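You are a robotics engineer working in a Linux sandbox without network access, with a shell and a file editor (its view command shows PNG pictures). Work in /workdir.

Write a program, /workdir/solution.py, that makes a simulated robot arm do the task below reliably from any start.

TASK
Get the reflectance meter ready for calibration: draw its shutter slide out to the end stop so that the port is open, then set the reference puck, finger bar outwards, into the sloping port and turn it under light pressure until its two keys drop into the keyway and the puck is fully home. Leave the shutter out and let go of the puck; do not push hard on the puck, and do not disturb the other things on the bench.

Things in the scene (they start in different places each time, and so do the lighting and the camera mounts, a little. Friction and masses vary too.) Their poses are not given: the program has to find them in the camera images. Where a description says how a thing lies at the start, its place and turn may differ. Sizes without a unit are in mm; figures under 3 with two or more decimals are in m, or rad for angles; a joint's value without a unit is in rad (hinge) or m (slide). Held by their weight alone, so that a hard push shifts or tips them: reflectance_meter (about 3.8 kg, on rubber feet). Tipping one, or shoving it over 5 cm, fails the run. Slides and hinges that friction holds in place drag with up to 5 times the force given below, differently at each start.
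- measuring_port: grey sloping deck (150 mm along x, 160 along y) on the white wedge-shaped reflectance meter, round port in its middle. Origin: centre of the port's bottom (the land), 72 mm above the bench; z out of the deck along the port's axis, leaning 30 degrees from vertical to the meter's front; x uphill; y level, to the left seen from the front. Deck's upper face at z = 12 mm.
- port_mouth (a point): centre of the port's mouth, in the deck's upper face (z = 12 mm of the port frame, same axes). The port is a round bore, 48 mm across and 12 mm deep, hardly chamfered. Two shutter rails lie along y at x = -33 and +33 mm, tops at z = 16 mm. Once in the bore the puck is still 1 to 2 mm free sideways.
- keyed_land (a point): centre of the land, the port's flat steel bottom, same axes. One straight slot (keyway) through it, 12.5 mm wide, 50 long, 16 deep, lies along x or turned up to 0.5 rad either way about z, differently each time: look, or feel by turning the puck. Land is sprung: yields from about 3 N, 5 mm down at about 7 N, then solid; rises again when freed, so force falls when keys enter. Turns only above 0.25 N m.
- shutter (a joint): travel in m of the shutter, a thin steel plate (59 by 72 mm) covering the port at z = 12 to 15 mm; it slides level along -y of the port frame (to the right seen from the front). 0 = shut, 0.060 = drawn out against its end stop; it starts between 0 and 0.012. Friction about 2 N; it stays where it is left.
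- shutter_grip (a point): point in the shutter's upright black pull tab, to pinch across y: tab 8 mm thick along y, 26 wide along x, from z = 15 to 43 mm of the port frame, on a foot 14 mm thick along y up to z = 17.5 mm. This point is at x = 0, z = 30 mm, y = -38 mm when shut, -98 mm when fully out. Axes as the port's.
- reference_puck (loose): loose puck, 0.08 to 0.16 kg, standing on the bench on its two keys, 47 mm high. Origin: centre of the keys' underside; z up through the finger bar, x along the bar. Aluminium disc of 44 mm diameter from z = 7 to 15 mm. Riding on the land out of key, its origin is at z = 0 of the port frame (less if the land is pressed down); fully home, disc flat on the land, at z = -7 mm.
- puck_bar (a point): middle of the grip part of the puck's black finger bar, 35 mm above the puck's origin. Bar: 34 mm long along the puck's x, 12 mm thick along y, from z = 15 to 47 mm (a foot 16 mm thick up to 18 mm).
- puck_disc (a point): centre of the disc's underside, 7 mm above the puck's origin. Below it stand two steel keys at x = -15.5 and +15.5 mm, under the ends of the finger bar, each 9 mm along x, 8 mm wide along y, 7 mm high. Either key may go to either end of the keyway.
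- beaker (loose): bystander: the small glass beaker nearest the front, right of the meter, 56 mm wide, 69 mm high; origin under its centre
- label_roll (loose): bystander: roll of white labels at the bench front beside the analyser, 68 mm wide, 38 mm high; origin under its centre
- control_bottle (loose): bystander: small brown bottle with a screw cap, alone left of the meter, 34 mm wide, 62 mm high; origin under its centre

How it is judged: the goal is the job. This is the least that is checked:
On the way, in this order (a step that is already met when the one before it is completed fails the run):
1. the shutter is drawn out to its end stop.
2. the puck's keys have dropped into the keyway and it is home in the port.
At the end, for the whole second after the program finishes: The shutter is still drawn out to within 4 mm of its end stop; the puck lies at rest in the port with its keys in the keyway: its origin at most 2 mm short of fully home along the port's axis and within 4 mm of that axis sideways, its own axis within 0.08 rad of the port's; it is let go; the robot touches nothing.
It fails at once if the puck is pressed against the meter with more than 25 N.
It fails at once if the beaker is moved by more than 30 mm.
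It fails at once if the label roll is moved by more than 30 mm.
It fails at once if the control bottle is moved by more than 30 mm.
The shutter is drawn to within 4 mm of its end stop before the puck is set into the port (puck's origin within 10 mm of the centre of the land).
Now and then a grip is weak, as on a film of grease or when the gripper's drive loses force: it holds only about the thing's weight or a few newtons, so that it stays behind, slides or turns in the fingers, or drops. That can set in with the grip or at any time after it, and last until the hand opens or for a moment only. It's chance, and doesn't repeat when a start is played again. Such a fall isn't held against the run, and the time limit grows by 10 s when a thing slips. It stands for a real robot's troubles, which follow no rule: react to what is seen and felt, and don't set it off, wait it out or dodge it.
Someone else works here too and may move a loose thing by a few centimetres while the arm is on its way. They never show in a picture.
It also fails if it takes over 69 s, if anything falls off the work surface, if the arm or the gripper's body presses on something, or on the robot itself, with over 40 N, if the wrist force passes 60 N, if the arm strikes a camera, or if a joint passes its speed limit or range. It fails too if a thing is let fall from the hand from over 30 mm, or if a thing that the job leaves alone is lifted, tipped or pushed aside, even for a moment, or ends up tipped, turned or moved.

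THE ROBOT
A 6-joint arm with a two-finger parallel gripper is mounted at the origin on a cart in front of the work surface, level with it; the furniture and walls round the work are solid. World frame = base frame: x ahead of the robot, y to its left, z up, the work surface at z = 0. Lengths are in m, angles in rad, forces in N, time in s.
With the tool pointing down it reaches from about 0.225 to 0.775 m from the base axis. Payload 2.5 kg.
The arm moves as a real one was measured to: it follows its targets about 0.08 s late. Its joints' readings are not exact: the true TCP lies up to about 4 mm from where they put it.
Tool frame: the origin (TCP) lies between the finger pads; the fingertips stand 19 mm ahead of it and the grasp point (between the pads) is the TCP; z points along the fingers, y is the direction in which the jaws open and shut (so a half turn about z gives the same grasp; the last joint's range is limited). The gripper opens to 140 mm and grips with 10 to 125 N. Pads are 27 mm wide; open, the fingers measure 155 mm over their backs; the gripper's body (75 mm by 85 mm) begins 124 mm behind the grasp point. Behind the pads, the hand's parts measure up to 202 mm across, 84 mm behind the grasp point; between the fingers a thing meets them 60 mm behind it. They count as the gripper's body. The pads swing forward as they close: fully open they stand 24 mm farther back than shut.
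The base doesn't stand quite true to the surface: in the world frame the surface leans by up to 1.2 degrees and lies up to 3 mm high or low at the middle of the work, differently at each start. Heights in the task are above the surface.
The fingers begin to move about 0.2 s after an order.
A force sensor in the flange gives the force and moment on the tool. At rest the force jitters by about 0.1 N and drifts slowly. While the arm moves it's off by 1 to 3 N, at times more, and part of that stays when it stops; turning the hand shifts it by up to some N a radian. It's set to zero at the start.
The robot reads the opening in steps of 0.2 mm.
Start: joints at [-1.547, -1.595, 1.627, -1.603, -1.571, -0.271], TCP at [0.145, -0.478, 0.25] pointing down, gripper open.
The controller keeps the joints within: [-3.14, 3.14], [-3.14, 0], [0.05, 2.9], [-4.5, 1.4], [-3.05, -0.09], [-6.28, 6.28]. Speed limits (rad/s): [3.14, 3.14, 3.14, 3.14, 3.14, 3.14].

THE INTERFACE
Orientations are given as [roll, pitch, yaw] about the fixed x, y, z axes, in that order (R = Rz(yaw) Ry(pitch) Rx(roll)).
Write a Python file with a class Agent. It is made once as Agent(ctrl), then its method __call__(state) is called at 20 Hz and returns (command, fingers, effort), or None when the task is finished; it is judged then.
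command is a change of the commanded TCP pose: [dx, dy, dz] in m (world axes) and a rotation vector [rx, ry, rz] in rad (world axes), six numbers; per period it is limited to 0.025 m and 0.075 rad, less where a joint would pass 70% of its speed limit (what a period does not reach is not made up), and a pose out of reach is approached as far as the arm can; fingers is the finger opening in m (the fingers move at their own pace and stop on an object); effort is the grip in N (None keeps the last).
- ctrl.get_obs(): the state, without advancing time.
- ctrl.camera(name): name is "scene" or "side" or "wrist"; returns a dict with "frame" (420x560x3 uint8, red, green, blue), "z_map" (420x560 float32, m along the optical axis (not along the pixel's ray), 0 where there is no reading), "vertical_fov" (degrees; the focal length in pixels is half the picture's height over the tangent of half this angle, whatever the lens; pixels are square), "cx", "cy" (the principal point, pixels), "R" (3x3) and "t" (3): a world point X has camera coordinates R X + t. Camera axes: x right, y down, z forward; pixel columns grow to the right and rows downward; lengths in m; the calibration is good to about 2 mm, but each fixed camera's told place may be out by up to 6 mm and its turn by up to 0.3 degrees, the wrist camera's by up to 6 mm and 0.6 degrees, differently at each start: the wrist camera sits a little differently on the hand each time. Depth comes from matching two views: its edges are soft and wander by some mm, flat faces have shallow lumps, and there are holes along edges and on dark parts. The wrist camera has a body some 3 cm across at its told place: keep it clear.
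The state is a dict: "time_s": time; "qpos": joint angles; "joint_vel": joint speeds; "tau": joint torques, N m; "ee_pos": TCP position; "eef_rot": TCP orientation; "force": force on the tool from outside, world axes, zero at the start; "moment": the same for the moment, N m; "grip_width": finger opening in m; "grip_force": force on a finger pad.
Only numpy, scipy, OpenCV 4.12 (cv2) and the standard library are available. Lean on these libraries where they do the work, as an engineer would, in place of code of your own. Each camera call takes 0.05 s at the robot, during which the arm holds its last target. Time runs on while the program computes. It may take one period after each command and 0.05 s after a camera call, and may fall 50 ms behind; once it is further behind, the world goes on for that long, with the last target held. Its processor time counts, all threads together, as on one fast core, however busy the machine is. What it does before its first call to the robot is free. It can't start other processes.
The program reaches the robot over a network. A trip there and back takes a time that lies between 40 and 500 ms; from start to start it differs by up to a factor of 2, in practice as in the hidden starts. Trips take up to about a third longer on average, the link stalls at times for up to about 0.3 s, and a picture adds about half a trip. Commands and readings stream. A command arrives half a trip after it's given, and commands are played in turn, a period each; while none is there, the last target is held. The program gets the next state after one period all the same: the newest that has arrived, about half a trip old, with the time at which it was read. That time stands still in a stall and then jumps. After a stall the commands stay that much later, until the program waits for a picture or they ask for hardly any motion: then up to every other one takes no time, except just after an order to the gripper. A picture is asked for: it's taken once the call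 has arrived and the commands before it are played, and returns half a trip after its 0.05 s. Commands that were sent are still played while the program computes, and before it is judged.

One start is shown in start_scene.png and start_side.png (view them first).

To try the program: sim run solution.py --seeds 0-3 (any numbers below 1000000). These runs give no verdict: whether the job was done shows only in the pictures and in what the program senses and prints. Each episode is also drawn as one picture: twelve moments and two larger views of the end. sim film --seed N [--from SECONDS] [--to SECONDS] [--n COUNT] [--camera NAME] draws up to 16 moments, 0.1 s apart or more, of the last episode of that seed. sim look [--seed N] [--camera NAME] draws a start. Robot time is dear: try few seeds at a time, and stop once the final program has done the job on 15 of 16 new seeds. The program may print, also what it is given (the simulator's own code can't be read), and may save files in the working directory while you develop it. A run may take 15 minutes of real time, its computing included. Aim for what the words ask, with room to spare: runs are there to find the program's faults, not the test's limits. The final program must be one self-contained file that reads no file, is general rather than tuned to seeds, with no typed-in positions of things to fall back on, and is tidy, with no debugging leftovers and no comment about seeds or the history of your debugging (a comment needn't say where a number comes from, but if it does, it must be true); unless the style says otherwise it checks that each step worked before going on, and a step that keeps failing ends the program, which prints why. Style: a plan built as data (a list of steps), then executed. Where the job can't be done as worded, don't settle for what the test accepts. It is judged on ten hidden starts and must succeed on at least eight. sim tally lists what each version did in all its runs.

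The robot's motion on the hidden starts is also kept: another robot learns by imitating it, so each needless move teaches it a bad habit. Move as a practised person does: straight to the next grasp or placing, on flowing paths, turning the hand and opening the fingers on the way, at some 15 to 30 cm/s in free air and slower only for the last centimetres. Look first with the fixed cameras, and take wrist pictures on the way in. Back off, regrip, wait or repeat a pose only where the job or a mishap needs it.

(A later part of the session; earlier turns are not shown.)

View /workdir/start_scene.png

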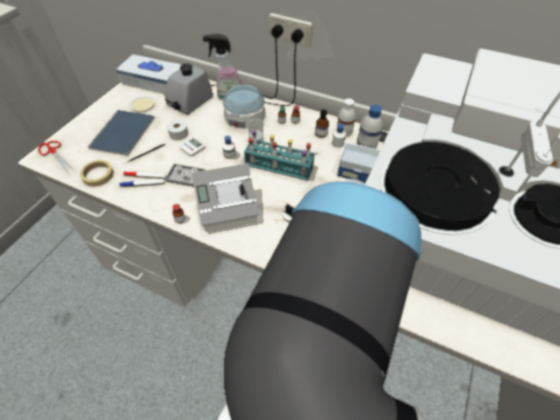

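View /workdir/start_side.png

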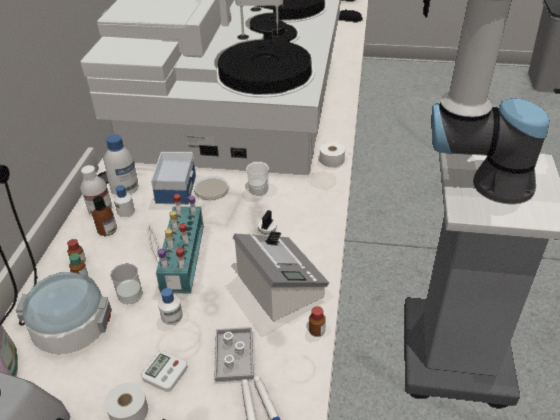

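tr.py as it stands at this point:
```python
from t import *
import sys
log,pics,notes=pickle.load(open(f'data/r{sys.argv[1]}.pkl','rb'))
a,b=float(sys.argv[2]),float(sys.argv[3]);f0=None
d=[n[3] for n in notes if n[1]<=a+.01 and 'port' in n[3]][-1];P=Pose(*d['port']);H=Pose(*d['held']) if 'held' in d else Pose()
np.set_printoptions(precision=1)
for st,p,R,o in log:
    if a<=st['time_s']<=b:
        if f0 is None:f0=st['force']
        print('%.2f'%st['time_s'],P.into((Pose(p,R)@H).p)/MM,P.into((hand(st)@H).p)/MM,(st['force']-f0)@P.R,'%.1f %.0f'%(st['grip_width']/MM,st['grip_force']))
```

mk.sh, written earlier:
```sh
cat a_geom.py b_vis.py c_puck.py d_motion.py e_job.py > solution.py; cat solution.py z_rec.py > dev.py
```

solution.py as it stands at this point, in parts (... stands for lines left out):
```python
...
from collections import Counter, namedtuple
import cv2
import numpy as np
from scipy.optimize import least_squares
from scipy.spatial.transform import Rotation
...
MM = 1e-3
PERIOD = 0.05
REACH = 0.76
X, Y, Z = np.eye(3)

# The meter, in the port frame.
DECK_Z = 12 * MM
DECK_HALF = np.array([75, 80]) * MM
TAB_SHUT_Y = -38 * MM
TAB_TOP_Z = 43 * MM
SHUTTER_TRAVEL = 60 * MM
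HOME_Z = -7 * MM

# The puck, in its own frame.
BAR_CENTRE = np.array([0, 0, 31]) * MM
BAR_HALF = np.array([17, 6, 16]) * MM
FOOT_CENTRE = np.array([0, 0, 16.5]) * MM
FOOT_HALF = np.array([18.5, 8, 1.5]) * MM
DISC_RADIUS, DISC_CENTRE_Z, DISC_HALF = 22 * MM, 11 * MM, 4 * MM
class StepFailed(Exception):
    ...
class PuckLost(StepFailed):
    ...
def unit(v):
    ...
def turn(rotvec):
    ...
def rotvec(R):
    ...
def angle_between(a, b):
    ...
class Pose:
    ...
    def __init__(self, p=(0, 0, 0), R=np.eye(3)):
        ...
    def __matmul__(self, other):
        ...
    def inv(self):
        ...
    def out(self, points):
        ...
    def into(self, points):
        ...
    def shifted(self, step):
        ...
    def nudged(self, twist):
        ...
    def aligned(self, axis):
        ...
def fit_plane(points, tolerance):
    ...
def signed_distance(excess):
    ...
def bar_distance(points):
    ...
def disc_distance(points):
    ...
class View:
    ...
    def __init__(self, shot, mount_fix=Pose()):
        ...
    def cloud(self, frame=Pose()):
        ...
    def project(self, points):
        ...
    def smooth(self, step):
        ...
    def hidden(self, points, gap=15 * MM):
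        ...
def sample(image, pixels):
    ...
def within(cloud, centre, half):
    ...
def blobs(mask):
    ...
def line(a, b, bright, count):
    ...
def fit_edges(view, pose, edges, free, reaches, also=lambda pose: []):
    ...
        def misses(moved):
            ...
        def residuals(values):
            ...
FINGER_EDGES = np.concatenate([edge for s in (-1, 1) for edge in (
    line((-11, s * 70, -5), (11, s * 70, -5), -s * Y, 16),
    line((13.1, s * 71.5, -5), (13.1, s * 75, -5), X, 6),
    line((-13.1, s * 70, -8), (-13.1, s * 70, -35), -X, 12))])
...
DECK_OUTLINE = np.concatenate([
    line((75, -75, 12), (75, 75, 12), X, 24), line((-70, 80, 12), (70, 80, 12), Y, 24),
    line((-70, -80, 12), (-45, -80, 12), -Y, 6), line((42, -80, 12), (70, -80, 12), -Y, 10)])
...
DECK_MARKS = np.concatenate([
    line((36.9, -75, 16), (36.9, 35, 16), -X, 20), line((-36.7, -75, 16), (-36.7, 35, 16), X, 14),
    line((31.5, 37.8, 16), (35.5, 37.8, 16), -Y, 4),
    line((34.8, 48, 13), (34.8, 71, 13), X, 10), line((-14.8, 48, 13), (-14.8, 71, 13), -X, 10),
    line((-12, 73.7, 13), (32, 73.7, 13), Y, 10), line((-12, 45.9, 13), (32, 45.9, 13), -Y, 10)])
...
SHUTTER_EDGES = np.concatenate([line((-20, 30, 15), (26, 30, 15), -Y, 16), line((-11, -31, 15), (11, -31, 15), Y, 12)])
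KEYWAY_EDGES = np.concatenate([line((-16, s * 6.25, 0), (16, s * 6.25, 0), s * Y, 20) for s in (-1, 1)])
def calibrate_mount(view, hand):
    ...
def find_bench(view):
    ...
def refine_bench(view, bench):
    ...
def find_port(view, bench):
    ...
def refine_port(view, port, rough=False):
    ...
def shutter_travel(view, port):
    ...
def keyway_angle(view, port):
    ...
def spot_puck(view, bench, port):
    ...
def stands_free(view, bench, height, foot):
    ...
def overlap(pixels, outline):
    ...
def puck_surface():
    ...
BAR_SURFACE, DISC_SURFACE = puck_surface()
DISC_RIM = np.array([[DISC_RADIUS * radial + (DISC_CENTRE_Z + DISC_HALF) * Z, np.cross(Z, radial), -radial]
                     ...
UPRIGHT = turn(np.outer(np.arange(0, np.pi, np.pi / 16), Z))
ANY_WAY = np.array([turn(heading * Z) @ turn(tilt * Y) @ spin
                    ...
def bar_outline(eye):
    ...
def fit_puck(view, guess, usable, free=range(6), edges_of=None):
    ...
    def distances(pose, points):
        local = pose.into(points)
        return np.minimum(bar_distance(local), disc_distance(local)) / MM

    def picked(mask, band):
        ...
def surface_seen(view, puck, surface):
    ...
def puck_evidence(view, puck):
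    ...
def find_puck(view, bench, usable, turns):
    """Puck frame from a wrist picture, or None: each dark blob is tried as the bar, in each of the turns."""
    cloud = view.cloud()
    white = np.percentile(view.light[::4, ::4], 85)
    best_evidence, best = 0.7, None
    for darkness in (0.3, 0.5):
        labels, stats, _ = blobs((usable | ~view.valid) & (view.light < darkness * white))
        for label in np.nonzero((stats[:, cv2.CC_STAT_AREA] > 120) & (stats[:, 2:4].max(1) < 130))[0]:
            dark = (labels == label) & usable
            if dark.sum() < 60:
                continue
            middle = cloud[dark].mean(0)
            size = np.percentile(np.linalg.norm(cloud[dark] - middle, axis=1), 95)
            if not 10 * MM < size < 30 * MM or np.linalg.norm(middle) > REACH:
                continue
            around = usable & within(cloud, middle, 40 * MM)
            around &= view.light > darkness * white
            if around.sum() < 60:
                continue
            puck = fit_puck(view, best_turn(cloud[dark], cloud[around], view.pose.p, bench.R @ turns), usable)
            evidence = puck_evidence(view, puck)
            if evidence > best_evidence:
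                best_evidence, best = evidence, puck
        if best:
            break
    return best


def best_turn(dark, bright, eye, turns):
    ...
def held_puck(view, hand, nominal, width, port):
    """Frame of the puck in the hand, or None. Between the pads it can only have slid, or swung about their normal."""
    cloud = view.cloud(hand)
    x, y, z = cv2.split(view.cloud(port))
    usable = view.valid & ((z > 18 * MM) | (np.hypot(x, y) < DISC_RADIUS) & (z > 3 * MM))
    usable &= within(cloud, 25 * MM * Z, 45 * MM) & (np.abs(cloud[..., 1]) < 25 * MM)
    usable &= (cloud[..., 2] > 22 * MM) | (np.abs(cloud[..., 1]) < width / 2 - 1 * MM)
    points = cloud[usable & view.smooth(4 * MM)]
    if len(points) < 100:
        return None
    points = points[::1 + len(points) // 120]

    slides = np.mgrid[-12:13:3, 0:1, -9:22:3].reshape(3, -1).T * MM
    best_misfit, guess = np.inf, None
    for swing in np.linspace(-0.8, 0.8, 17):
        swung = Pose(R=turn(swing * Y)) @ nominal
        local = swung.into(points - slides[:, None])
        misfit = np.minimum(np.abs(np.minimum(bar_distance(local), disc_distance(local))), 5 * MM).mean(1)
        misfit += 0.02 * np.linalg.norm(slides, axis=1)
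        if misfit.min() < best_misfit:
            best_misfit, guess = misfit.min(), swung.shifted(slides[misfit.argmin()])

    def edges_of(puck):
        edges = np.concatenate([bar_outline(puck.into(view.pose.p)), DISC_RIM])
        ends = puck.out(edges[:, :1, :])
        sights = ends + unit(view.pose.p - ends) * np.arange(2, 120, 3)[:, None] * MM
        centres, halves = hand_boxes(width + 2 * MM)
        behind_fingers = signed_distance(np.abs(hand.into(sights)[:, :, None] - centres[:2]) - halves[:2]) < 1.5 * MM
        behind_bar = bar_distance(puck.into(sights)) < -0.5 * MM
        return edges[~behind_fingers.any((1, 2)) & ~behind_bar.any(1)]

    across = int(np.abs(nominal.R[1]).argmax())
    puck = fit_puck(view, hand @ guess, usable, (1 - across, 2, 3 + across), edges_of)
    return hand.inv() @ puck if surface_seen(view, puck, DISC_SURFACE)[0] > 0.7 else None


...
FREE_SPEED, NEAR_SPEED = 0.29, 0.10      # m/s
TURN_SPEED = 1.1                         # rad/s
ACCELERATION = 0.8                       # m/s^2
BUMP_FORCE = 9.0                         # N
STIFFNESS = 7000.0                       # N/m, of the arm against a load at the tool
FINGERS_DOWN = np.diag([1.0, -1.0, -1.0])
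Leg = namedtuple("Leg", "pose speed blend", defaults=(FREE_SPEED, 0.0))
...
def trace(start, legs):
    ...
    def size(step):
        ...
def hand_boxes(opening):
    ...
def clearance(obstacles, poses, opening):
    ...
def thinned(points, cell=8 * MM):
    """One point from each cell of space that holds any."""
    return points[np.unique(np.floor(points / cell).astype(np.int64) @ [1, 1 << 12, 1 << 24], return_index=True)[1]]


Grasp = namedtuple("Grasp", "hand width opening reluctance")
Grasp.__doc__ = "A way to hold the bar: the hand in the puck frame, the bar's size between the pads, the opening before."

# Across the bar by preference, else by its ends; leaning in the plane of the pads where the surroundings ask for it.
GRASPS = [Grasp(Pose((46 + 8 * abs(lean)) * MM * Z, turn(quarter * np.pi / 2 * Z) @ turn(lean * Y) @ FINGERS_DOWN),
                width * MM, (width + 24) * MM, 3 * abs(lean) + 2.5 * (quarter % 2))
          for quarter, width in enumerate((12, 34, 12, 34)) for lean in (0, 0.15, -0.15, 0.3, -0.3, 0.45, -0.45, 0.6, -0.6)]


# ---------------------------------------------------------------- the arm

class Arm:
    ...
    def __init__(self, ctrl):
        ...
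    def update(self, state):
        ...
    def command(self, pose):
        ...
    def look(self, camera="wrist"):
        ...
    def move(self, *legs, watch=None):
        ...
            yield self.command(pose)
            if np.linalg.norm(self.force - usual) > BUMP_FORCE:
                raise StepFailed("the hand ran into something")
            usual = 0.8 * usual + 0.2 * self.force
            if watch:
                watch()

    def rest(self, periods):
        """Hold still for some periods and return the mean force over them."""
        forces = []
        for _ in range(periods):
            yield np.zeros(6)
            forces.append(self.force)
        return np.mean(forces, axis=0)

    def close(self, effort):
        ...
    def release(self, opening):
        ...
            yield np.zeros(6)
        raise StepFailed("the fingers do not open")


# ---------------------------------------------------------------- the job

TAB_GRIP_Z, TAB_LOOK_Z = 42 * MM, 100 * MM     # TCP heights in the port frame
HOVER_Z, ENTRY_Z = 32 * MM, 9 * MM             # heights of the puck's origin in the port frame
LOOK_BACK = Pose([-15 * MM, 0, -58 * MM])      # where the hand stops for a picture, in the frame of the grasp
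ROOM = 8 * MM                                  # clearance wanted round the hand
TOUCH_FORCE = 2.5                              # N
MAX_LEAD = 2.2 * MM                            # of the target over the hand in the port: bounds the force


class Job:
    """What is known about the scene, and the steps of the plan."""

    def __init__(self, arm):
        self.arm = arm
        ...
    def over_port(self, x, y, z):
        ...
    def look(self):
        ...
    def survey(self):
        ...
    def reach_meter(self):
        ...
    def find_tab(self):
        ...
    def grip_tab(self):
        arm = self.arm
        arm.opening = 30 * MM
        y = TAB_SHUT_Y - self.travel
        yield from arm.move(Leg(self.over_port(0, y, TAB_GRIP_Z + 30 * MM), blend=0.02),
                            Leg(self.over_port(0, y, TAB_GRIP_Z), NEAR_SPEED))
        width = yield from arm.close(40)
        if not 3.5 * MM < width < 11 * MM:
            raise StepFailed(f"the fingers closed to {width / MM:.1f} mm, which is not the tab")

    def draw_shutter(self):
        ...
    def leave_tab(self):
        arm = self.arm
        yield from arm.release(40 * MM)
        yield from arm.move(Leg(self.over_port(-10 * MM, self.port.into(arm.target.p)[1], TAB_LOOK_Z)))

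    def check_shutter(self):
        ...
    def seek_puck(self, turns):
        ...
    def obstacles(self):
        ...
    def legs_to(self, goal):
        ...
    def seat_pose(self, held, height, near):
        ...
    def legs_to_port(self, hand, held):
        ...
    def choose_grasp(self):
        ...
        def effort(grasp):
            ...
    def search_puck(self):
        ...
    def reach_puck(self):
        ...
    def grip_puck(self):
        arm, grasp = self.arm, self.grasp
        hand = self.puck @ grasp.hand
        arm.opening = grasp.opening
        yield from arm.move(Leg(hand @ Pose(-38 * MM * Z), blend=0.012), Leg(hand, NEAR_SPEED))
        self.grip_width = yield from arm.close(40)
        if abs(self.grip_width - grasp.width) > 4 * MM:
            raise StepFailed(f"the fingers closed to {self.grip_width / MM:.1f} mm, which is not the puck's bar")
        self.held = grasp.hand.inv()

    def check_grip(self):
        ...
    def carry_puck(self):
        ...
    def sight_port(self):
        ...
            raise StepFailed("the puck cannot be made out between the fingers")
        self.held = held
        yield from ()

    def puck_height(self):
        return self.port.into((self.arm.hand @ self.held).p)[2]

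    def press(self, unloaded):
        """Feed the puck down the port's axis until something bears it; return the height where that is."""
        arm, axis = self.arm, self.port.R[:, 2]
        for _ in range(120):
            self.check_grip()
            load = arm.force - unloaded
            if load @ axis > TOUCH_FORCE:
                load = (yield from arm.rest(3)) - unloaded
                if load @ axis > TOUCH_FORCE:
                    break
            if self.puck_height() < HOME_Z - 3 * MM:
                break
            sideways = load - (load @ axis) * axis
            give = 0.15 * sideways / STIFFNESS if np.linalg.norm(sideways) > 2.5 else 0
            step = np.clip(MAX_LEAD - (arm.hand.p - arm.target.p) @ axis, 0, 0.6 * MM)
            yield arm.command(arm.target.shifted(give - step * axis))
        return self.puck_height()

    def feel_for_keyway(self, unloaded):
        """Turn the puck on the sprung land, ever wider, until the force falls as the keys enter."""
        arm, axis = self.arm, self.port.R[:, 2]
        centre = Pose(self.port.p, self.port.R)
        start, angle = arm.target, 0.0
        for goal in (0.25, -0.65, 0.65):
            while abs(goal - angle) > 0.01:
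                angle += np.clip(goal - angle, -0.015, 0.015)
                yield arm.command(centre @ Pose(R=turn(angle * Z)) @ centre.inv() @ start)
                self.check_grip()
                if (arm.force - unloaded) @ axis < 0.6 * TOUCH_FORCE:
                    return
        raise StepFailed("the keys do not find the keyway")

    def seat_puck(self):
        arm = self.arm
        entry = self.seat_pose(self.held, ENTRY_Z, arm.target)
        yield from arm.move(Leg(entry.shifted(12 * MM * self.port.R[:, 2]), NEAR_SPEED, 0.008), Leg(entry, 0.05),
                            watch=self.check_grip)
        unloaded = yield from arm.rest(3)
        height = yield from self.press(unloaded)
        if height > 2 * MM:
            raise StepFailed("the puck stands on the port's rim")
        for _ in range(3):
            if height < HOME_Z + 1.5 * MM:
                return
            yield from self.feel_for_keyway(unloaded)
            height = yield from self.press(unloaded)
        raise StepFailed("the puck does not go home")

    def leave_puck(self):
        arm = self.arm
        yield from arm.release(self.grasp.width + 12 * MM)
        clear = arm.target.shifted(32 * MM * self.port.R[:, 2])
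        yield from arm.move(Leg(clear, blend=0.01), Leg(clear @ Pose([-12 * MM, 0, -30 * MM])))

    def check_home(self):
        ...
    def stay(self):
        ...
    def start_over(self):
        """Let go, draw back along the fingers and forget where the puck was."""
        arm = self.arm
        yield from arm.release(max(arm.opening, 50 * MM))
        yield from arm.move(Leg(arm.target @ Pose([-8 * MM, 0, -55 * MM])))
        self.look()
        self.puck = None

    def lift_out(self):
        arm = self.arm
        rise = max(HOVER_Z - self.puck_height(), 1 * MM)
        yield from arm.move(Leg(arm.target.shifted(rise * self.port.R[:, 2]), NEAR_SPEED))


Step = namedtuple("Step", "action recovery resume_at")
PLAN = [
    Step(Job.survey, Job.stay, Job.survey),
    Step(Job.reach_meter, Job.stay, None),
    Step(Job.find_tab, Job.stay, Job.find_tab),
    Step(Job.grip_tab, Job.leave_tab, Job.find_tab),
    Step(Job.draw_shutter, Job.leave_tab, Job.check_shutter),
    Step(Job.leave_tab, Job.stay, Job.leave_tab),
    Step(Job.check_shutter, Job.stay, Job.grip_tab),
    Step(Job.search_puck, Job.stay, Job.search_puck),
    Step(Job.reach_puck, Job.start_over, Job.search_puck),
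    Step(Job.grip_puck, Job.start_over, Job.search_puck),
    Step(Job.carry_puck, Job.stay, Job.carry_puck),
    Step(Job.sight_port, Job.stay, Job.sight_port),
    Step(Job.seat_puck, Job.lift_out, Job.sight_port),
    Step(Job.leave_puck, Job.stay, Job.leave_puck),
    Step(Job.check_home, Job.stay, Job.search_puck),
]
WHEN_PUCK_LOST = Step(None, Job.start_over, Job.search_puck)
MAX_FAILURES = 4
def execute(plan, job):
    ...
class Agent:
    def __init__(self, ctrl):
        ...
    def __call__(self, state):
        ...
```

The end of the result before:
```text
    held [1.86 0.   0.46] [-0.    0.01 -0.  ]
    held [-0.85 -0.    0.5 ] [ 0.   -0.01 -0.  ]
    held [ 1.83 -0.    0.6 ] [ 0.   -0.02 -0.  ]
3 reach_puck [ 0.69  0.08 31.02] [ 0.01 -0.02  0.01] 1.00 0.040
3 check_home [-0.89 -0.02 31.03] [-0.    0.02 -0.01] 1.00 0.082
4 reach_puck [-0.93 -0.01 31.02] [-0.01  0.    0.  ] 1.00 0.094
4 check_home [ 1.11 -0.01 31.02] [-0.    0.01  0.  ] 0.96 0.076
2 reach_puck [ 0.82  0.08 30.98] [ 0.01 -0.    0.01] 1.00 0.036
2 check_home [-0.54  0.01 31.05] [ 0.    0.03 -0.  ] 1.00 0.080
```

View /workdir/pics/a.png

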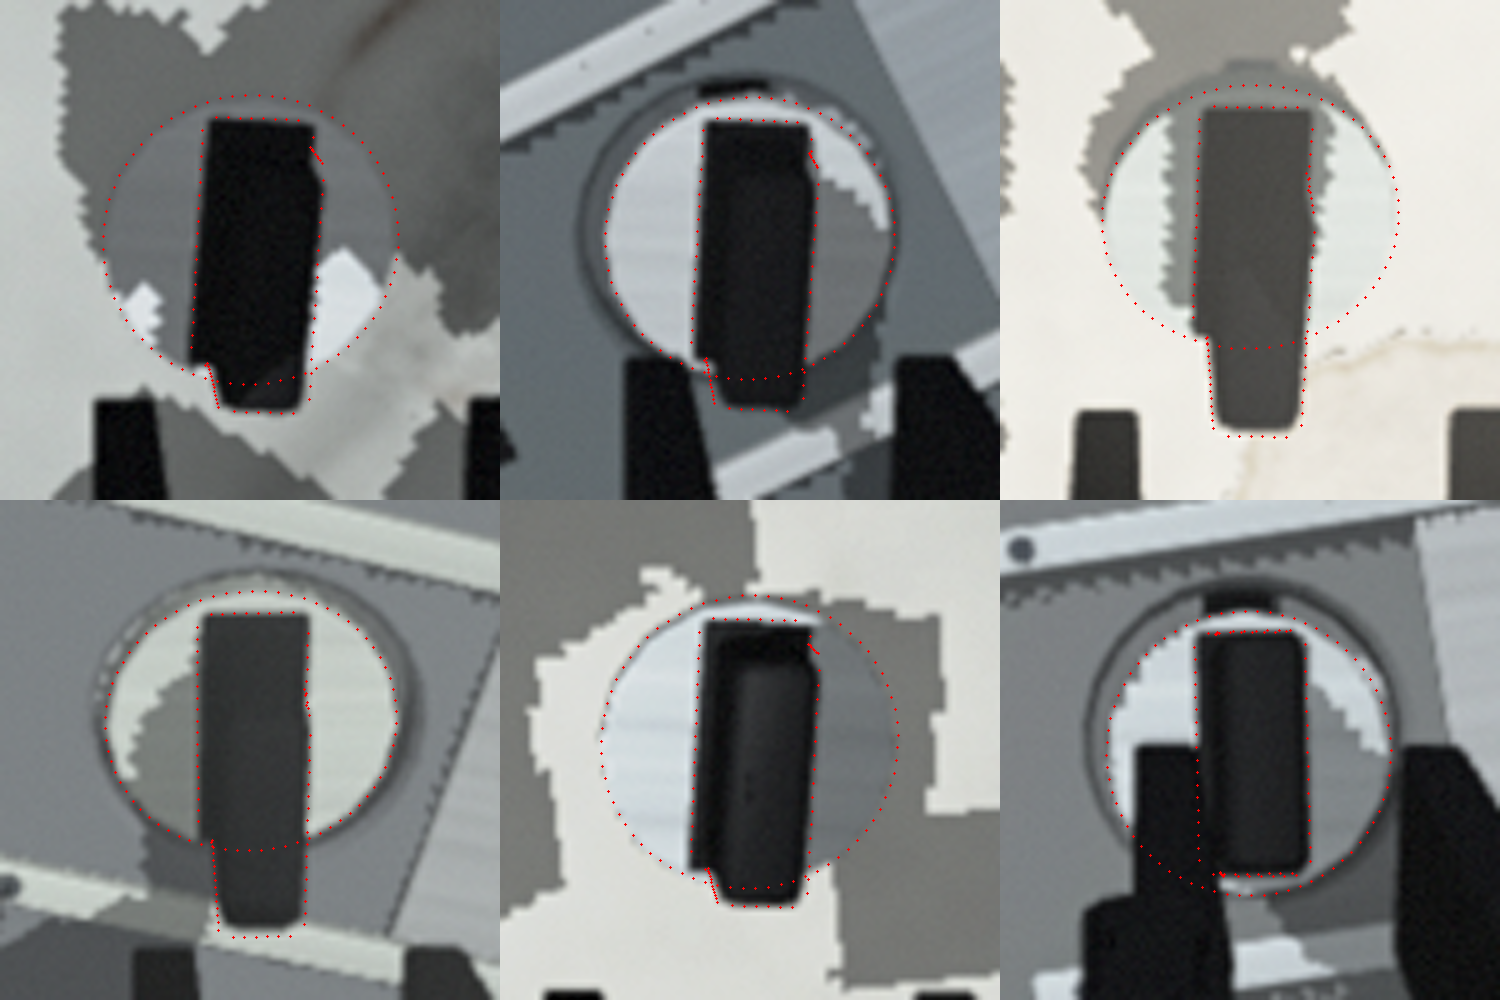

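```bash
cd /workdir; python3 - <<'E'
s=open('c_puck.py').read()
s=s.replace("for darkness in (0.3, 0.5):","for darkness in (0.4, 0.28, 0.55):")
s=s.replace('''    puck = fit_puck(view, hand @ guess, usable, (1 - across, 2, 3 + across), edges_of)
    return hand.inv() @ puck if surface_seen(view, puck, DISC_SURFACE)[0] > 0.7 else None
''','''    held = hand.inv() @ fit_puck(view, hand @ guess, usable, (1 - across, 2, 3 + across), edges_of)
    return held if np.mean(np.abs(puck_distance(held.into(points))) < 2 * MM) > 0.7 else None
''')
s=s.replace('''        local = swung.into(points - slides[:, None])
        misfit = np.minimum(np.abs(np.minimum(bar_distance(local), disc_distance(local))), 5 * MM).mean(1)
''','''        misfit = np.minimum(np.abs(puck_distance(swung.into(points - slides[:, None]))), 5 * MM).mean(1)
''')
s=s.replace('''        local = pose.into(points)
        return np.minimum(bar_distance(local), disc_distance(local)) / MM
''','''        return puck_distance(pose.into(points)) / MM
''')
open('c_puck.py','w').write(s)
s=open('a_geom.py').read()
s+='''def puck_distance(points):
    return np.minimum(bar_distance(points), disc_distance(points))


'''
open('a_geom.py','w').write(s)
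s=open('e_job.py').read()
a=s.index("        unloaded = yield from arm.rest(3)\n        height");b=s.index("    def leave_puck")
s=s[:a]+'''        unloaded = yield from arm.rest(3)
        for _ in range(3):
            yield from self.press(unloaded)
            if self.puck_height() > HOME_Z + 1 * MM:
                yield from self.sight_port()
            if self.puck_height() < HOME_Z + 1 * MM:
                return
            lean = angle_between((arm.hand @ self.held).R[:, 2], self.port.R[:, 2])
            if self.puck_height() > 1.5 * MM or lean > 0.12:
                raise StepFailed("the puck is caught on the port's rim")
            yield from self.feel_for_keyway(unloaded)
        raise StepFailed("the puck does not go home")

'''+s[b:]
s=s.replace('''until something bears it; return the height where that is."""''','''until something bears it."""''')
s=s.replace('''give - step * axis))
        return self.puck_height()
''','''give - step * axis))
''')
s=s.replace('''        centre = Pose(self.port.p, self.port.R)
''','').replace("centre @ Pose(R=turn(angle * Z)) @ centre.inv() @ start","self.port @ Pose(R=turn(angle * Z)) @ self.port.inv() @ start")
s=s.replace('''                if (arm.force - unloaded) @ axis < 0.6 * TOUCH_FORCE:
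                    return
''','''                if (arm.force - unloaded) @ axis < 0.6 * TOUCH_FORCE:
                    self.keyway += angle
                    return
''')
open('e_job.py','w').write(s)
s=open('d_motion.py').read()
s=s.replace("3 * abs(lean) + 2.5","max(3 * lean, -4 * lean) + 2.5")
open('d_motion.py','w').write(s)
E
sh mk.sh
cat solution.py > inj1.py; cat >> inj1.py <<'E'
_sp=Job.seat_pose
def seat_pose(self,held,height,near):
    p=_sp(self,held,height,near)
    if height==ENTRY_Z and not hasattr(self,'_done'):
        self._done=1;return p.shifted(self.port.R@[0.0035,0,0])
    return p
Job.seat_pose=seat_pose
_ka=keyway_angle
def keyway_angle(v,p): return _ka(v,p)+0.35
E
cat z_rec.py >> inj1.py; sim run inj1.py --seeds 3-4
```

```text
seed 3: ran (14.8 s, 0.25 s of it while the program computed)
  peaks (forces smoothed over 0.04 s; joint_speed as a share of its limit): {'wrist_N': 28.33, 'joint_speed': 0.4}; upsets: ['reference_puck was moved 25 mm at 2.8 s']
  printed:
      [0.0-0.3] survey puck [494.341 220.472   1.878]
      [4.1-4.3] find_tab travel 11.8 key 0.000 port [582.775 408.826  68.735]
      [7.3-7.5] check_shutter travel 59.5 key -0.148 port [582.881 409.06   68.72 ]
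      [7.5-8.8] reach_puck puck [480.019 236.236  -5.931] grasp 0
      [11.5-11.7] sight_port port [582.84  408.683  69.271]
      [11.7-13.2] seat_puck h 4.3
    13.2 s: seat_puck failed: the puck is caught on the port's rim
    giving up while recovering from seat_puck: the hand ran into something
    saved r 5
seed 4: ran (15.71 s, 0.23 s of it while the program computed)
  peaks (forces smoothed over 0.04 s; joint_speed as a share of its limit): {'wrist_N': 25.7, 'joint_speed': 0.4}
  printed:
      [0.0-0.2] survey puck [473.18  274.819  -0.037]
      [3.9-4.2] find_tab travel 11.1 key 0.000 port [548.673 387.237  72.346]
      [7.2-7.4] check_shutter travel 59.6 key 0.554 port [548.748 387.172  72.03 ]
      [7.4-9.4] reach_puck puck [471.018 266.425   2.411] grasp 0
      [12.3-12.6] sight_port port [548.991 387.077  72.914]
      [12.6-14.1] seat_puck h 4.7
    14.1 s: seat_puck failed: the puck is caught on the port's rim
    giving up while recovering from seat_puck: the hand ran into something
    saved r 6
seed 3 drawn, picture: /workdir/pics/film_34_3.png
seed 4 drawn, picture: /workdir/pics/film_34_4.png
2 run
```

```bash
cd /workdir; python3 tr.py 5 12.2 13.8;echo; python3 tr.py 6 13.1 14.6
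```

```text
12.20 [ 3.5 -0.   9. ] [ 3.3 -0.  13.8] [0. 0. 0.] 10.1 40
12.26 [ 3.5 -0.   9. ] [ 3.2  0.  11.1] [ 0.7 -0.4  0.1] 10.1 40
12.30 [ 3.5 -0.   9. ] [3.2 0.  9.9] [ 0.  -0.1 -0.3] 10.1 40
12.35 [ 3.5 -0.   9. ] [3.1 0.  9.1] [ 0.2 -0.3 -0.5] 10.1 40
12.38 [ 3.5 -0.   8.4] [3.1 0.  8.9] [ 0.1 -0.3 -0. ] 10.1 40
12.45 [3.5 0.  7.8] [3.2 0.  8.8] [-0.  -0.6  0.3] 10.1 40
12.50 [3.5 0.  7.2] [3.3 0.  8.9] [ 0.  -0.4  0.3] 10.1 40
12.55 [3.5 0.  6.6] [3.3 0.  8.7] [-0.1 -0.3  0.5] 10.1 40
12.60 [3.5 0.  6.1] [3.4 0.  8.3] [ 0.3 -0.3  0.2] 10.1 40
12.65 [3.5 0.  5.5] [3.3 0.  7.7] [-0.1 -0.5 -0.2] 10.1 40
12.70 [3.5 0.  4.9] [3.3 0.  7.1] [-0.3 -0.1 -0. ] 10.1 40
12.75 [3.5 0.  4.4] [3.3 0.  6.6] [-0.4 -0.7  0.1] 10.1 40
12.81 [3.5 0.  3.8] [3.3 0.  5.9] [0.1 0.  0.5] 10.1 40
12.84 [3.5 0.  3.4] [3.3 0.  5.6] [0.  0.3 0.3] 10.1 40
12.90 [3.5 0.  3.4] [ 3.5 -0.   5. ] [-2.1  0.4  9.8] 10.1 41
12.95 [3.5 0.  3.4] [ 3.8 -0.   4.7] [-6.6  0.3 19.9] 10.1 42
12.99 [3.5 0.  3.4] [ 3.9 -0.   4.5] [-9.5  0.6 26.5] 10.1 43
13.05 [ 3.5 -0.   4.9] [ 4.1 -0.   4.4] [-9.1  0.5 27.4] 10.1 43
13.33 [ 3.5 -0.   7.8] [ 4.2 -0.   4.4] [-9.7  0.8 27.1] 10.1 43
13.38 [ 3.6 -0.  12.2] [ 4.2 -0.   4.4] [-8.9  0.7 26.8] 10.1 43
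13.43 [ 3.6 -0.  12.2] [ 3.9 -0.1  4.9] [-2.9 -0.3  9.4] 10.1 41

13.12 [ 3.5 -0.   9. ] [ 3.2  0.  13.5] [0. 0. 0.] 9.9 40
13.18 [ 3.5 -0.   9. ] [ 3.2  0.  11.2] [ 0.2  0.1 -0.3] 9.9 40
13.22 [ 3.5 -0.   9. ] [ 3.2  0.  10. ] [ 0.2  0.3 -0. ] 9.9 40
13.27 [ 3.5 -0.   9. ] [ 3.1 -0.   9.1] [0.4 0.2 0.9] 9.9 40
13.32 [ 3.5 -0.   8.4] [ 3.1 -0.   8.8] [0.7 0.3 1. ] 9.9 40
13.37 [ 3.5 -0.   7.8] [ 3.2 -0.   8.8] [0.4 0.4 0.8] 9.9 40
13.43 [3.5 0.  7.2] [ 3.2 -0.   8.8] [0.5 0.2 0.7] 9.9 40
13.47 [3.5 0.  6.6] [ 3.3 -0.   8.7] [0.7 0.1 0.9] 9.9 40
13.53 [3.5 0.  6. ] [3.3 0.  8.2] [ 0.2 -0.   1. ] 9.9 40
13.57 [3.5 0.  5.5] [ 3.3 -0.   7.7] [ 0.3 -0.   0.4] 9.9 40
13.62 [ 3.5 -0.   4.9] [ 3.3 -0.   7.1] [0.1 0.3 0.7] 9.9 40
13.68 [3.5 0.  4.3] [ 3.3 -0.   6.4] [0.3 0.8 0.7] 9.9 40
13.72 [3.5 0.  3.7] [ 3.3 -0.   5.9] [0.1 0.4 0.6] 9.9 40
13.76 [ 3.5 -0.   3.3] [ 3.2 -0.   5.5] [-0.1 -0.   0.5] 9.9 40
13.82 [ 3.5 -0.   3.3] [3.4 0.  4.9] [-1.7 -0.4  9. ] 9.9 41
13.88 [ 3.5 -0.   3.3] [3.9 0.  4.7] [-3.6 -0.3 18.1] 10.1 42
13.91 [ 3.5 -0.   3.3] [4.2 0.1 4.5] [-4.4 -0.5 22.7] 10.1 42
13.97 [3.5 0.  4.8] [4.6 0.1 4.4] [-5.2 -0.5 26.7] 10.1 43
14.24 [3.5 0.  7.7] [4.7 0.1 4.5] [-5.6 -1.1 25.9] 10.1 43
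14.28 [ 3.5  0.  12.1] [4.7 0.1 4.5] [-4.7 -1.1 24.2] 10.1 43
14.34 [ 3.5  0.  12.1] [4.5 0.1 5.1] [1.4 0.1 5.1] 9.9 41
```

```bash
cd /workdir; python3 - <<'E'
s=open('e_job.py').read()
a=s.index("    def press(");b=s.index("    def feel_for_keyway")
s=s[:a]+'''    def press(self, unloaded):
        """Feed the puck down the port's axis until something bears it.

        The target never runs far ahead of the hand, which bounds the force however late the readings come.
        """
        arm, axis = self.arm, self.port.R[:, 2]
        for _ in range(200):
            self.check_grip()
            load, height = arm.force - unloaded, self.puck_height()
            lead = (arm.hand.p - arm.target.p) @ axis
            if load @ axis > TOUCH_FORCE:
                if load @ axis > HARD_TOUCH_FORCE:
                    yield arm.command(arm.target.shifted(max(lead, 0) * axis))
                if ((yield from arm.rest(3)) - unloaded) @ axis > TOUCH_FORCE or load @ axis > HARD_TOUCH_FORCE:
                    return
            elif height < HOME_Z - 3 * MM:
                return
            else:
                sideways = load - (load @ axis) * axis
                give = 0.15 * sideways / STIFFNESS if np.linalg.norm(sideways) > TOUCH_FORCE else 0
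                allowed = np.interp(height - RIM_Z, np.array([-2.5, -1, 1.5, 3]) * MM, np.array([2.2, 1, 1, 2]) * MM)
                yield arm.command(arm.target.shifted(give - np.clip(allowed - lead, 0, 0.6 * MM) * axis))

'''+s[b:]
s=s.replace('''TOUCH_FORCE = 2.5                              # N
MAX_LEAD = 2.2 * MM                            # of the target over the hand in the port: bounds the force
''','''TOUCH_FORCE, HARD_TOUCH_FORCE = 2.5, 7.0       # N
TAB_EFFORT, PUCK_EFFORT = 40.0, 18.0           # N
''').replace("32 * MM, 9 * MM   ","32 * MM, 8 * MM   ")
s=s.replace("        width = yield from arm.close(40)","        width = yield from arm.close(TAB_EFFORT)").replace("arm.close(40)","arm.close(PUCK_EFFORT)")
s=s.replace("yield from arm.move(Leg(arm.target.shifted(rise * self.port.R[:, 2]), NEAR_SPEED))","yield from arm.retreat(Leg(arm.target.shifted(rise * self.port.R[:, 2]), NEAR_SPEED))")
s=s.replace("yield from arm.move(Leg(arm.target @ Pose([-8 * MM","yield from arm.retreat(Leg(arm.target @ Pose([-8 * MM")
s=s.replace("yield from arm.move(Leg(self.over_port(-10 * MM, self.port.into","yield from arm.retreat(Leg(self.over_port(-10 * MM, self.port.into")
s=s.replace("yield from arm.move(Leg(clear, blend","yield from arm.retreat(Leg(clear, blend")
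open('e_job.py','w').write(s)
s=open('d_motion.py').read()
s=s.replace('''    def rest(self''','''    def retreat(self, *legs):
        """Follow the legs away from a contact, where a sudden change of force is no bump."""
        for pose in trace(self.target, legs):
            yield self.command(pose)

    def rest(self''')
open('d_motion.py','w').write(s)
s=open('a_geom.py').read()
s=s.replace("HOME_Z = -7 * MM\n","RIM_Z, HOME_Z = 5 * MM, -7 * MM      # the puck's origin with its disc at the port's mouth, and flat on the land\n")
open('a_geom.py','w').write(s)
E
sh mk.sh
cat > i1.py <<'E'
_sp=Job.seat_pose
def seat_pose(self,held,height,near):
    p=_sp(self,held,height,near)
    if height==ENTRY_Z and not hasattr(self,'_done'):
        self._done=1;return p.shifted(self.port.R@([0.0035,0,0] if self.port.p[0]>.56 else [0,.0035,0]))
    return p
Job.seat_pose=seat_pose
_ka=keyway_angle
def keyway_angle(v,p): return _ka(v,p)+0.35
E
cat solution.py i1.py z_rec.py > inj1.py; sim run inj1.py --seeds 3-4
```

```text
seed 3: ran (22.52 s, 0.57 s of it while the program computed)
  peaks (forces smoothed over 0.04 s; joint_speed as a share of its limit): {'wrist_N': 14.44, 'joint_speed': 0.41}; upsets: ['reference_puck was moved 25 mm at 2.8 s']
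  printed:
      [0.0-0.3] survey puck [494.341 220.472   1.878]
      [4.1-4.3] find_tab travel 11.8 key 0.000 port [582.778 408.816  68.744]
      [7.3-7.5] check_shutter travel 59.5 key -0.148 port [582.879 409.035  68.748]
      [7.5-8.8] reach_puck puck [480.008 236.229  -5.933] grasp 0
      [11.5-11.7] sight_port port [582.84  408.682  69.27 ]
      [11.7-13.2] seat_puck h 4.6
    13.2 s: seat_puck failed: the puck is caught on the port's rim
      [13.7-13.9] sight_port port [582.818 408.603  69.285]
      [13.9-19.8] seat_puck h -8.8
    puck seen -0.1 mm from home, 2.1 mm off the axis, tilted 0.016 rad
    done: the shutter is out and the puck is home
    saved r 7
seed 4: ran (23.14 s, 0.54 s of it while the program computed)
  peaks (forces smoothed over 0.04 s; joint_speed as a share of its limit): {'wrist_N': 9.9, 'joint_speed': 0.4}
  printed:
      [0.0-0.2] survey puck [473.18  274.819  -0.037]
      [3.9-4.2] find_tab travel 11.1 key 0.000 port [548.673 387.239  72.346]
      [7.2-7.4] check_shutter travel 59.6 key 0.555 port [548.747 387.163  72.037]
      [7.4-9.5] reach_puck puck [471.017 266.431   2.414] grasp 0
      [12.4-12.7] sight_port port [548.981 387.094  72.899]
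      [12.7-14.2] seat_puck h 4.5
    14.2 s: seat_puck failed: the puck is caught on the port's rim
      [14.7-14.9] sight_port port [548.944 387.075  72.906]
      [14.9-20.5] seat_puck h -8.8
    puck seen -0.1 mm from home, 1.9 mm off the axis, tilted 0.021 rad
    done: the shutter is out and the puck is home
    saved r 8
seed 3 drawn, picture: /workdir/pics/film_36_3.png
seed 4 drawn, picture: /workdir/pics/film_36_4.png
2 run
```

```bash
cd /workdir; python3 tr.py 7 12.3 13.4;echo; python3 tr.py 7 14.4 19.9 | awk 'NR%2'; python3 tr.py 7 5.2 6.9 | awk 'NR%2'
```

```text
12.31 [ 3.5 -0.   8. ] [3.2 0.  9.3] [0. 0. 0.] 11.0 21
12.36 [ 3.5 -0.   8. ] [3.1 0.  8.3] [ 0.1 -0.2 -0.1] 11.0 21
12.39 [ 3.5 -0.   7.4] [3.1 0.  8. ] [0.1 0.1 0.3] 11.0 21
12.45 [ 3.5 -0.   6.8] [3.2 0.  7.8] [-0.1 -0.3  0.6] 11.0 21
12.51 [ 3.5 -0.   6.2] [3.2 0.  7.8] [-0.3  0.3  0.6] 11.0 21
12.55 [ 3.5 -0.   5.9] [3.3 0.  7.8] [-0.3 -0.1  0.9] 11.0 21
12.61 [ 3.5 -0.   5.8] [3.3 0.  7.3] [-0.1  0.1  0.1] 11.0 21
12.66 [ 3.5 -0.   5.6] [3.3 0.  6.7] [-0.2 -0.2  0.2] 11.0 21
12.72 [ 3.5 -0.   5.1] [3.3 0.  6.1] [-0.3  0.2  0.3] 11.0 21
12.76 [ 3.5 -0.   4.9] [3.3 0.  5.9] [-0.5  0.1  0.4] 11.0 21
12.82 [ 3.5 -0.   4.6] [3.3 0.  5.6] [-0.4  0.1  0.4] 11.0 21
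12.85 [ 3.5 -0.   4.5] [3.3 0.  5.5] [-0.8 -0.   1.6] 11.0 21
12.91 [ 3.5 -0.   4.5] [ 3.5 -0.   5.2] [-1.5  0.4  6.6] 11.0 22
12.96 [ 3.5 -0.   4.5] [ 3.6 -0.   5.1] [-2.8  0.3 10.4] 11.0 22
12.99 [ 3.5 -0.   4.5] [ 3.7 -0.   5. ] [-4.1  0.5 12.5] 11.0 22
13.06 [3.5 0.  6. ] [ 3.8 -0.   5. ] [-5.2  0.5 14.6] 11.0 22
13.34 [3.5 0.  8.9] [3.8 0.  5. ] [-5.   0.7 14.4] 11.0 22
13.38 [ 3.5  0.  13.3] [3.8 0.  5. ] [-4.7  0.5 14. ] 11.0 22

14.41 [-0. -0.  8.] [-0.2  0.  13.6] [0. 0. 0.] 11.0 21
14.51 [-0. -0.  8.] [-0.3  0.   9.3] [ 0.   1.5 -0.4] 11.0 21
14.61 [-0.   0.   7.4] [-0.4  0.   7.9] [-0.2  1.2  0.3] 11.0 21
14.72 [-0.   0.   6.2] [-0.2  0.   7.9] [-0.4  1.5  0.5] 11.0 21
14.82 [-0.   0.   5.7] [-0.2  0.   7.2] [-0.3  1.1  0.6] 11.0 21
14.92 [-0.   0.   5.2] [-0.2  0.   6.2] [-0.8  0.7  0.3] 11.0 21
14.93 [-0.   0.   5.1] [-0.2  0.   6.1] [-0.4  0.9  0.5] 11.0 21
14.93 [-0.   0.   5.1] [-0.2  0.   6.1] [-0.4  0.9  0.5] 11.0 21
15.21 [-0.   0.   4.4] [-0.2  0.   5.4] [-0.6  0.9  0.4] 11.0 21
15.31 [-0.   0.   4.2] [-0.2  0.   5.2] [-0.7  1.   0.3] 11.0 21
15.41 [-0.   0.   3.8] [-0.2  0.   4.8] [-0.4  0.7  0.7] 11.0 21
15.52 [-0.   0.   3.2] [-0.2  0.   4.2] [-0.2  0.4  0. ] 11.0 21
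15.61 [-0.   0.   2.8] [-0.2  0.   3.9] [-0.3  0.8  0.2] 11.0 21
15.72 [-0.   0.   1.8] [-0.2  0.   3.3] [ 0.1  0.1 -0.1] 11.0 21
15.82 [-0.  0.  1.] [-0.2  0.   2.9] [0.1 0.3 0.1] 11.0 21
15.92 [-0.  0. -0.] [-0.2  0.   2.2] [0.2 0.2 0.3] 11.0 21
16.02 [-0.  0. -1.] [-0.2  0.   1.2] [-0.4  0.1  0.4] 11.0 21
16.11 [-0.   0.  -1.8] [-0.2  0.   0.4] [-0.4  0.3  0. ] 11.0 21
16.22 [-0.   0.  -2.9] [-0.2  0.  -0.7] [-0.   0.3  1.7] 11.0 21
16.31 [-0.   0.  -2.9] [-0.  -0.  -1.3] [-0.3  0.4  4.4] 11.0 21
16.42 [ 0.  -0.  -2.9] [ 0.1 -0.  -2.3] [-1.1  0.6  5.6] 11.0 21
16.74 [ 0.  -0.  -2.9] [ 0.1  0.  -2.7] [-1.   0.5  5.5] 11.0 21
16.84 [ 0.  -0.  -2.9] [ 0.2 -0.1 -2.7] [-0.2  0.1  4.5] 11.0 21
16.95 [ 0.  -0.  -2.9] [ 0.3 -0.2 -2.6] [0.1 0.6 5.4] 11.0 21
17.04 [ 0.  -0.  -2.9] [ 0.3 -0.2 -2.6] [0.4 0.  5.3] 11.0 21
17.14 [ 0.  -0.1 -2.9] [ 0.3 -0.2 -2.6] [0.5 0.  4.2] 11.0 21
17.24 [ 0.  -0.1 -2.9] [ 0.3 -0.2 -2.6] [ 0.  -0.5  4.6] 11.0 21
17.33 [ 0.  -0.1 -2.9] [ 0.3 -0.3 -2.6] [-0.1 -0.5  5. ] 11.0 21
17.45 [ 0.  -0.1 -2.9] [ 0.3 -0.3 -2.6] [-0.2 -0.4  4.6] 11.0 21
17.54 [ 0.  -0.1 -2.9] [ 0.4 -0.3 -2.6] [-0.5 -0.3  4.7] 11.0 21
17.64 [ 0.  -0.1 -2.9] [ 0.4 -0.2 -2.6] [0.1 0.3 4.8] 11.0 21
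17.74 [ 0.  -0.  -2.9] [ 0.3 -0.  -2.6] [0.3 1.3 5. ] 11.0 21
17.84 [ 0.  -0.  -2.9] [ 0.3  0.1 -2.6] [0.1 1.9 4.8] 11.0 21
17.94 [ 0.  -0.  -2.9] [ 0.3  0.1 -2.6] [0.2 1.4 5. ] 11.0 21
18.04 [ 0.  -0.  -2.9] [ 0.3  0.1 -2.6] [-0.6  0.8  5.4] 11.0 21
18.15 [ 0.  -0.  -2.9] [ 0.3  0.1 -2.6] [0.3 0.2 5.4] 11.0 21
18.24 [-0.   0.  -2.9] [ 0.3  0.1 -2.6] [0.6 0.4 4.9] 11.0 21
18.35 [-0.   0.  -2.9] [ 0.3  0.1 -2.6] [0.9 1.1 5. ] 11.0 21
18.43 [-0.   0.  -2.9] [ 0.3  0.1 -2.6] [0.3 0.8 5.1] 11.0 21
18.55 [-0.   0.  -2.9] [ 0.3  0.1 -2.6] [0.6 1.  4.2] 11.0 21
18.64 [-0.   0.  -2.9] [ 0.3  0.1 -2.6] [0.5 1.4 4.6] 11.0 21
18.74 [-0.   0.1 -2.9] [ 0.3  0.2 -2.6] [0.3 1.8 4.5] 11.0 21
18.84 [-0.   0.1 -2.9] [ 0.3  0.2 -2.6] [0.5 1.9 4.8] 11.0 21
18.93 [-0.   0.1 -2.9] [ 0.3  0.1 -2.6] [0.4 0.6 4.9] 11.0 21
19.04 [-0.   0.1 -2.9] [ 0.3  0.1 -2.6] [0.8 0.6 4.8] 11.0 21
19.14 [-0.   0.1 -4.1] [-0.   0.2 -2.8] [ 0.4  1.2 -0.2] 11.0 21
19.24 [-0.   0.1 -5.3] [-0.2  0.1 -3.1] [0.6 0.6 1.2] 11.0 21
19.34 [-0.   0.1 -6.3] [-0.2  0.2 -4.1] [0.6 0.4 1. ] 11.0 21
19.45 [-0.   0.1 -7.5] [-0.2  0.1 -5.4] [0.4 0.6 0.8] 11.0 21
19.54 [-0.   0.1 -8.6] [-0.2  0.1 -6.4] [0.7 0.3 0.4] 11.0 21
19.64 [-0.   0.1 -9.8] [-0.2  0.1 -7.6] [0.4 0.4 1.5] 11.0 21
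19.74 [-0.   0.1 -9.8] [ 0.   0.1 -8.5] [0.4 0.6 4.5] 11.0 21
19.82 [-0.   0.1 -9.8] [ 0.1  0.1 -9.4] [0.2 0.5 4.6] 11.0 21
5.20 [  0.  -49.8  42. ] [ -0.  -49.8  42. ] [0. 0. 0.] 29.9 0
5.30 [  0.  -49.8  42. ] [ -0.  -49.8  42. ] [-0.1  0.3  0. ] 15.9 0
5.40 [  0.  -49.8  42. ] [  0.  -49.5  42.1] [-1.3  2.4  3.5] 6.0 41
5.51 [ -0.  -54.3  42. ] [  0.  -49.5  42.1] [-1.4  2.1  3.1] 6.0 40
5.60 [ -0.  -63.7  42. ] [  0.  -49.8  42.1] [-1.2  5.4  2.6] 6.0 40
5.71 [  0.  -74.3  42. ] [ -0.  -53.5  42. ] [-0.2 11.7  4.4] 6.0 41
5.79 [ -0.  -84.3  42. ] [ -0.  -60.9  42. ] [-1.4 10.7  4. ] 6.0 41
5.91 [  0.  -91.2  42. ] [  0.  -73.1  42. ] [-2.5 11.6  4.9] 6.0 41
6.00 [ -0.  -94.5  42. ] [  0.  -82.2  42. ] [-2.1 11.1  5.2] 6.0 41
6.10 [ -0.  -97.4  42. ] [  0.  -89.2  42. ] [-1.1  9.7  5.1] 6.0 41
6.21 [ -0. -99.  42.] [  0.  -93.1  42. ] [-1.3  9.9  5.7] 6.0 41
6.30 [ -0.  -99.1  42. ] [  0.1 -95.7  42. ] [-0.9  9.9  5.7] 6.0 41
6.40 [ -0.  -99.1  42. ] [  0.1 -97.4  42. ] [-0.7 10.2  5. ] 6.0 41
6.50 [ -0.  -99.1  42. ] [  0.1 -97.6  42. ] [-0.7 10.5  5.1] 6.0 41
6.60 [ -0.  -99.1  42. ] [  0.1 -97.6  42. ] [-0.7 10.4  5.4] 6.0 41
6.69 [ -0.3 -99.1  43.7] [  0.  -98.5  42. ] [0.2 0.8 0.5] 17.9 0
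6.81 [ -1.6 -99.1  51.4] [  0.  -99.1  42. ] [0.7 0.8 0.6] 39.8 0
6.89 [ -4.3 -99.1  67. ] [ -0.5 -99.1  43.5] [ 0.1  0.3 -0.8] 40.0 0
```

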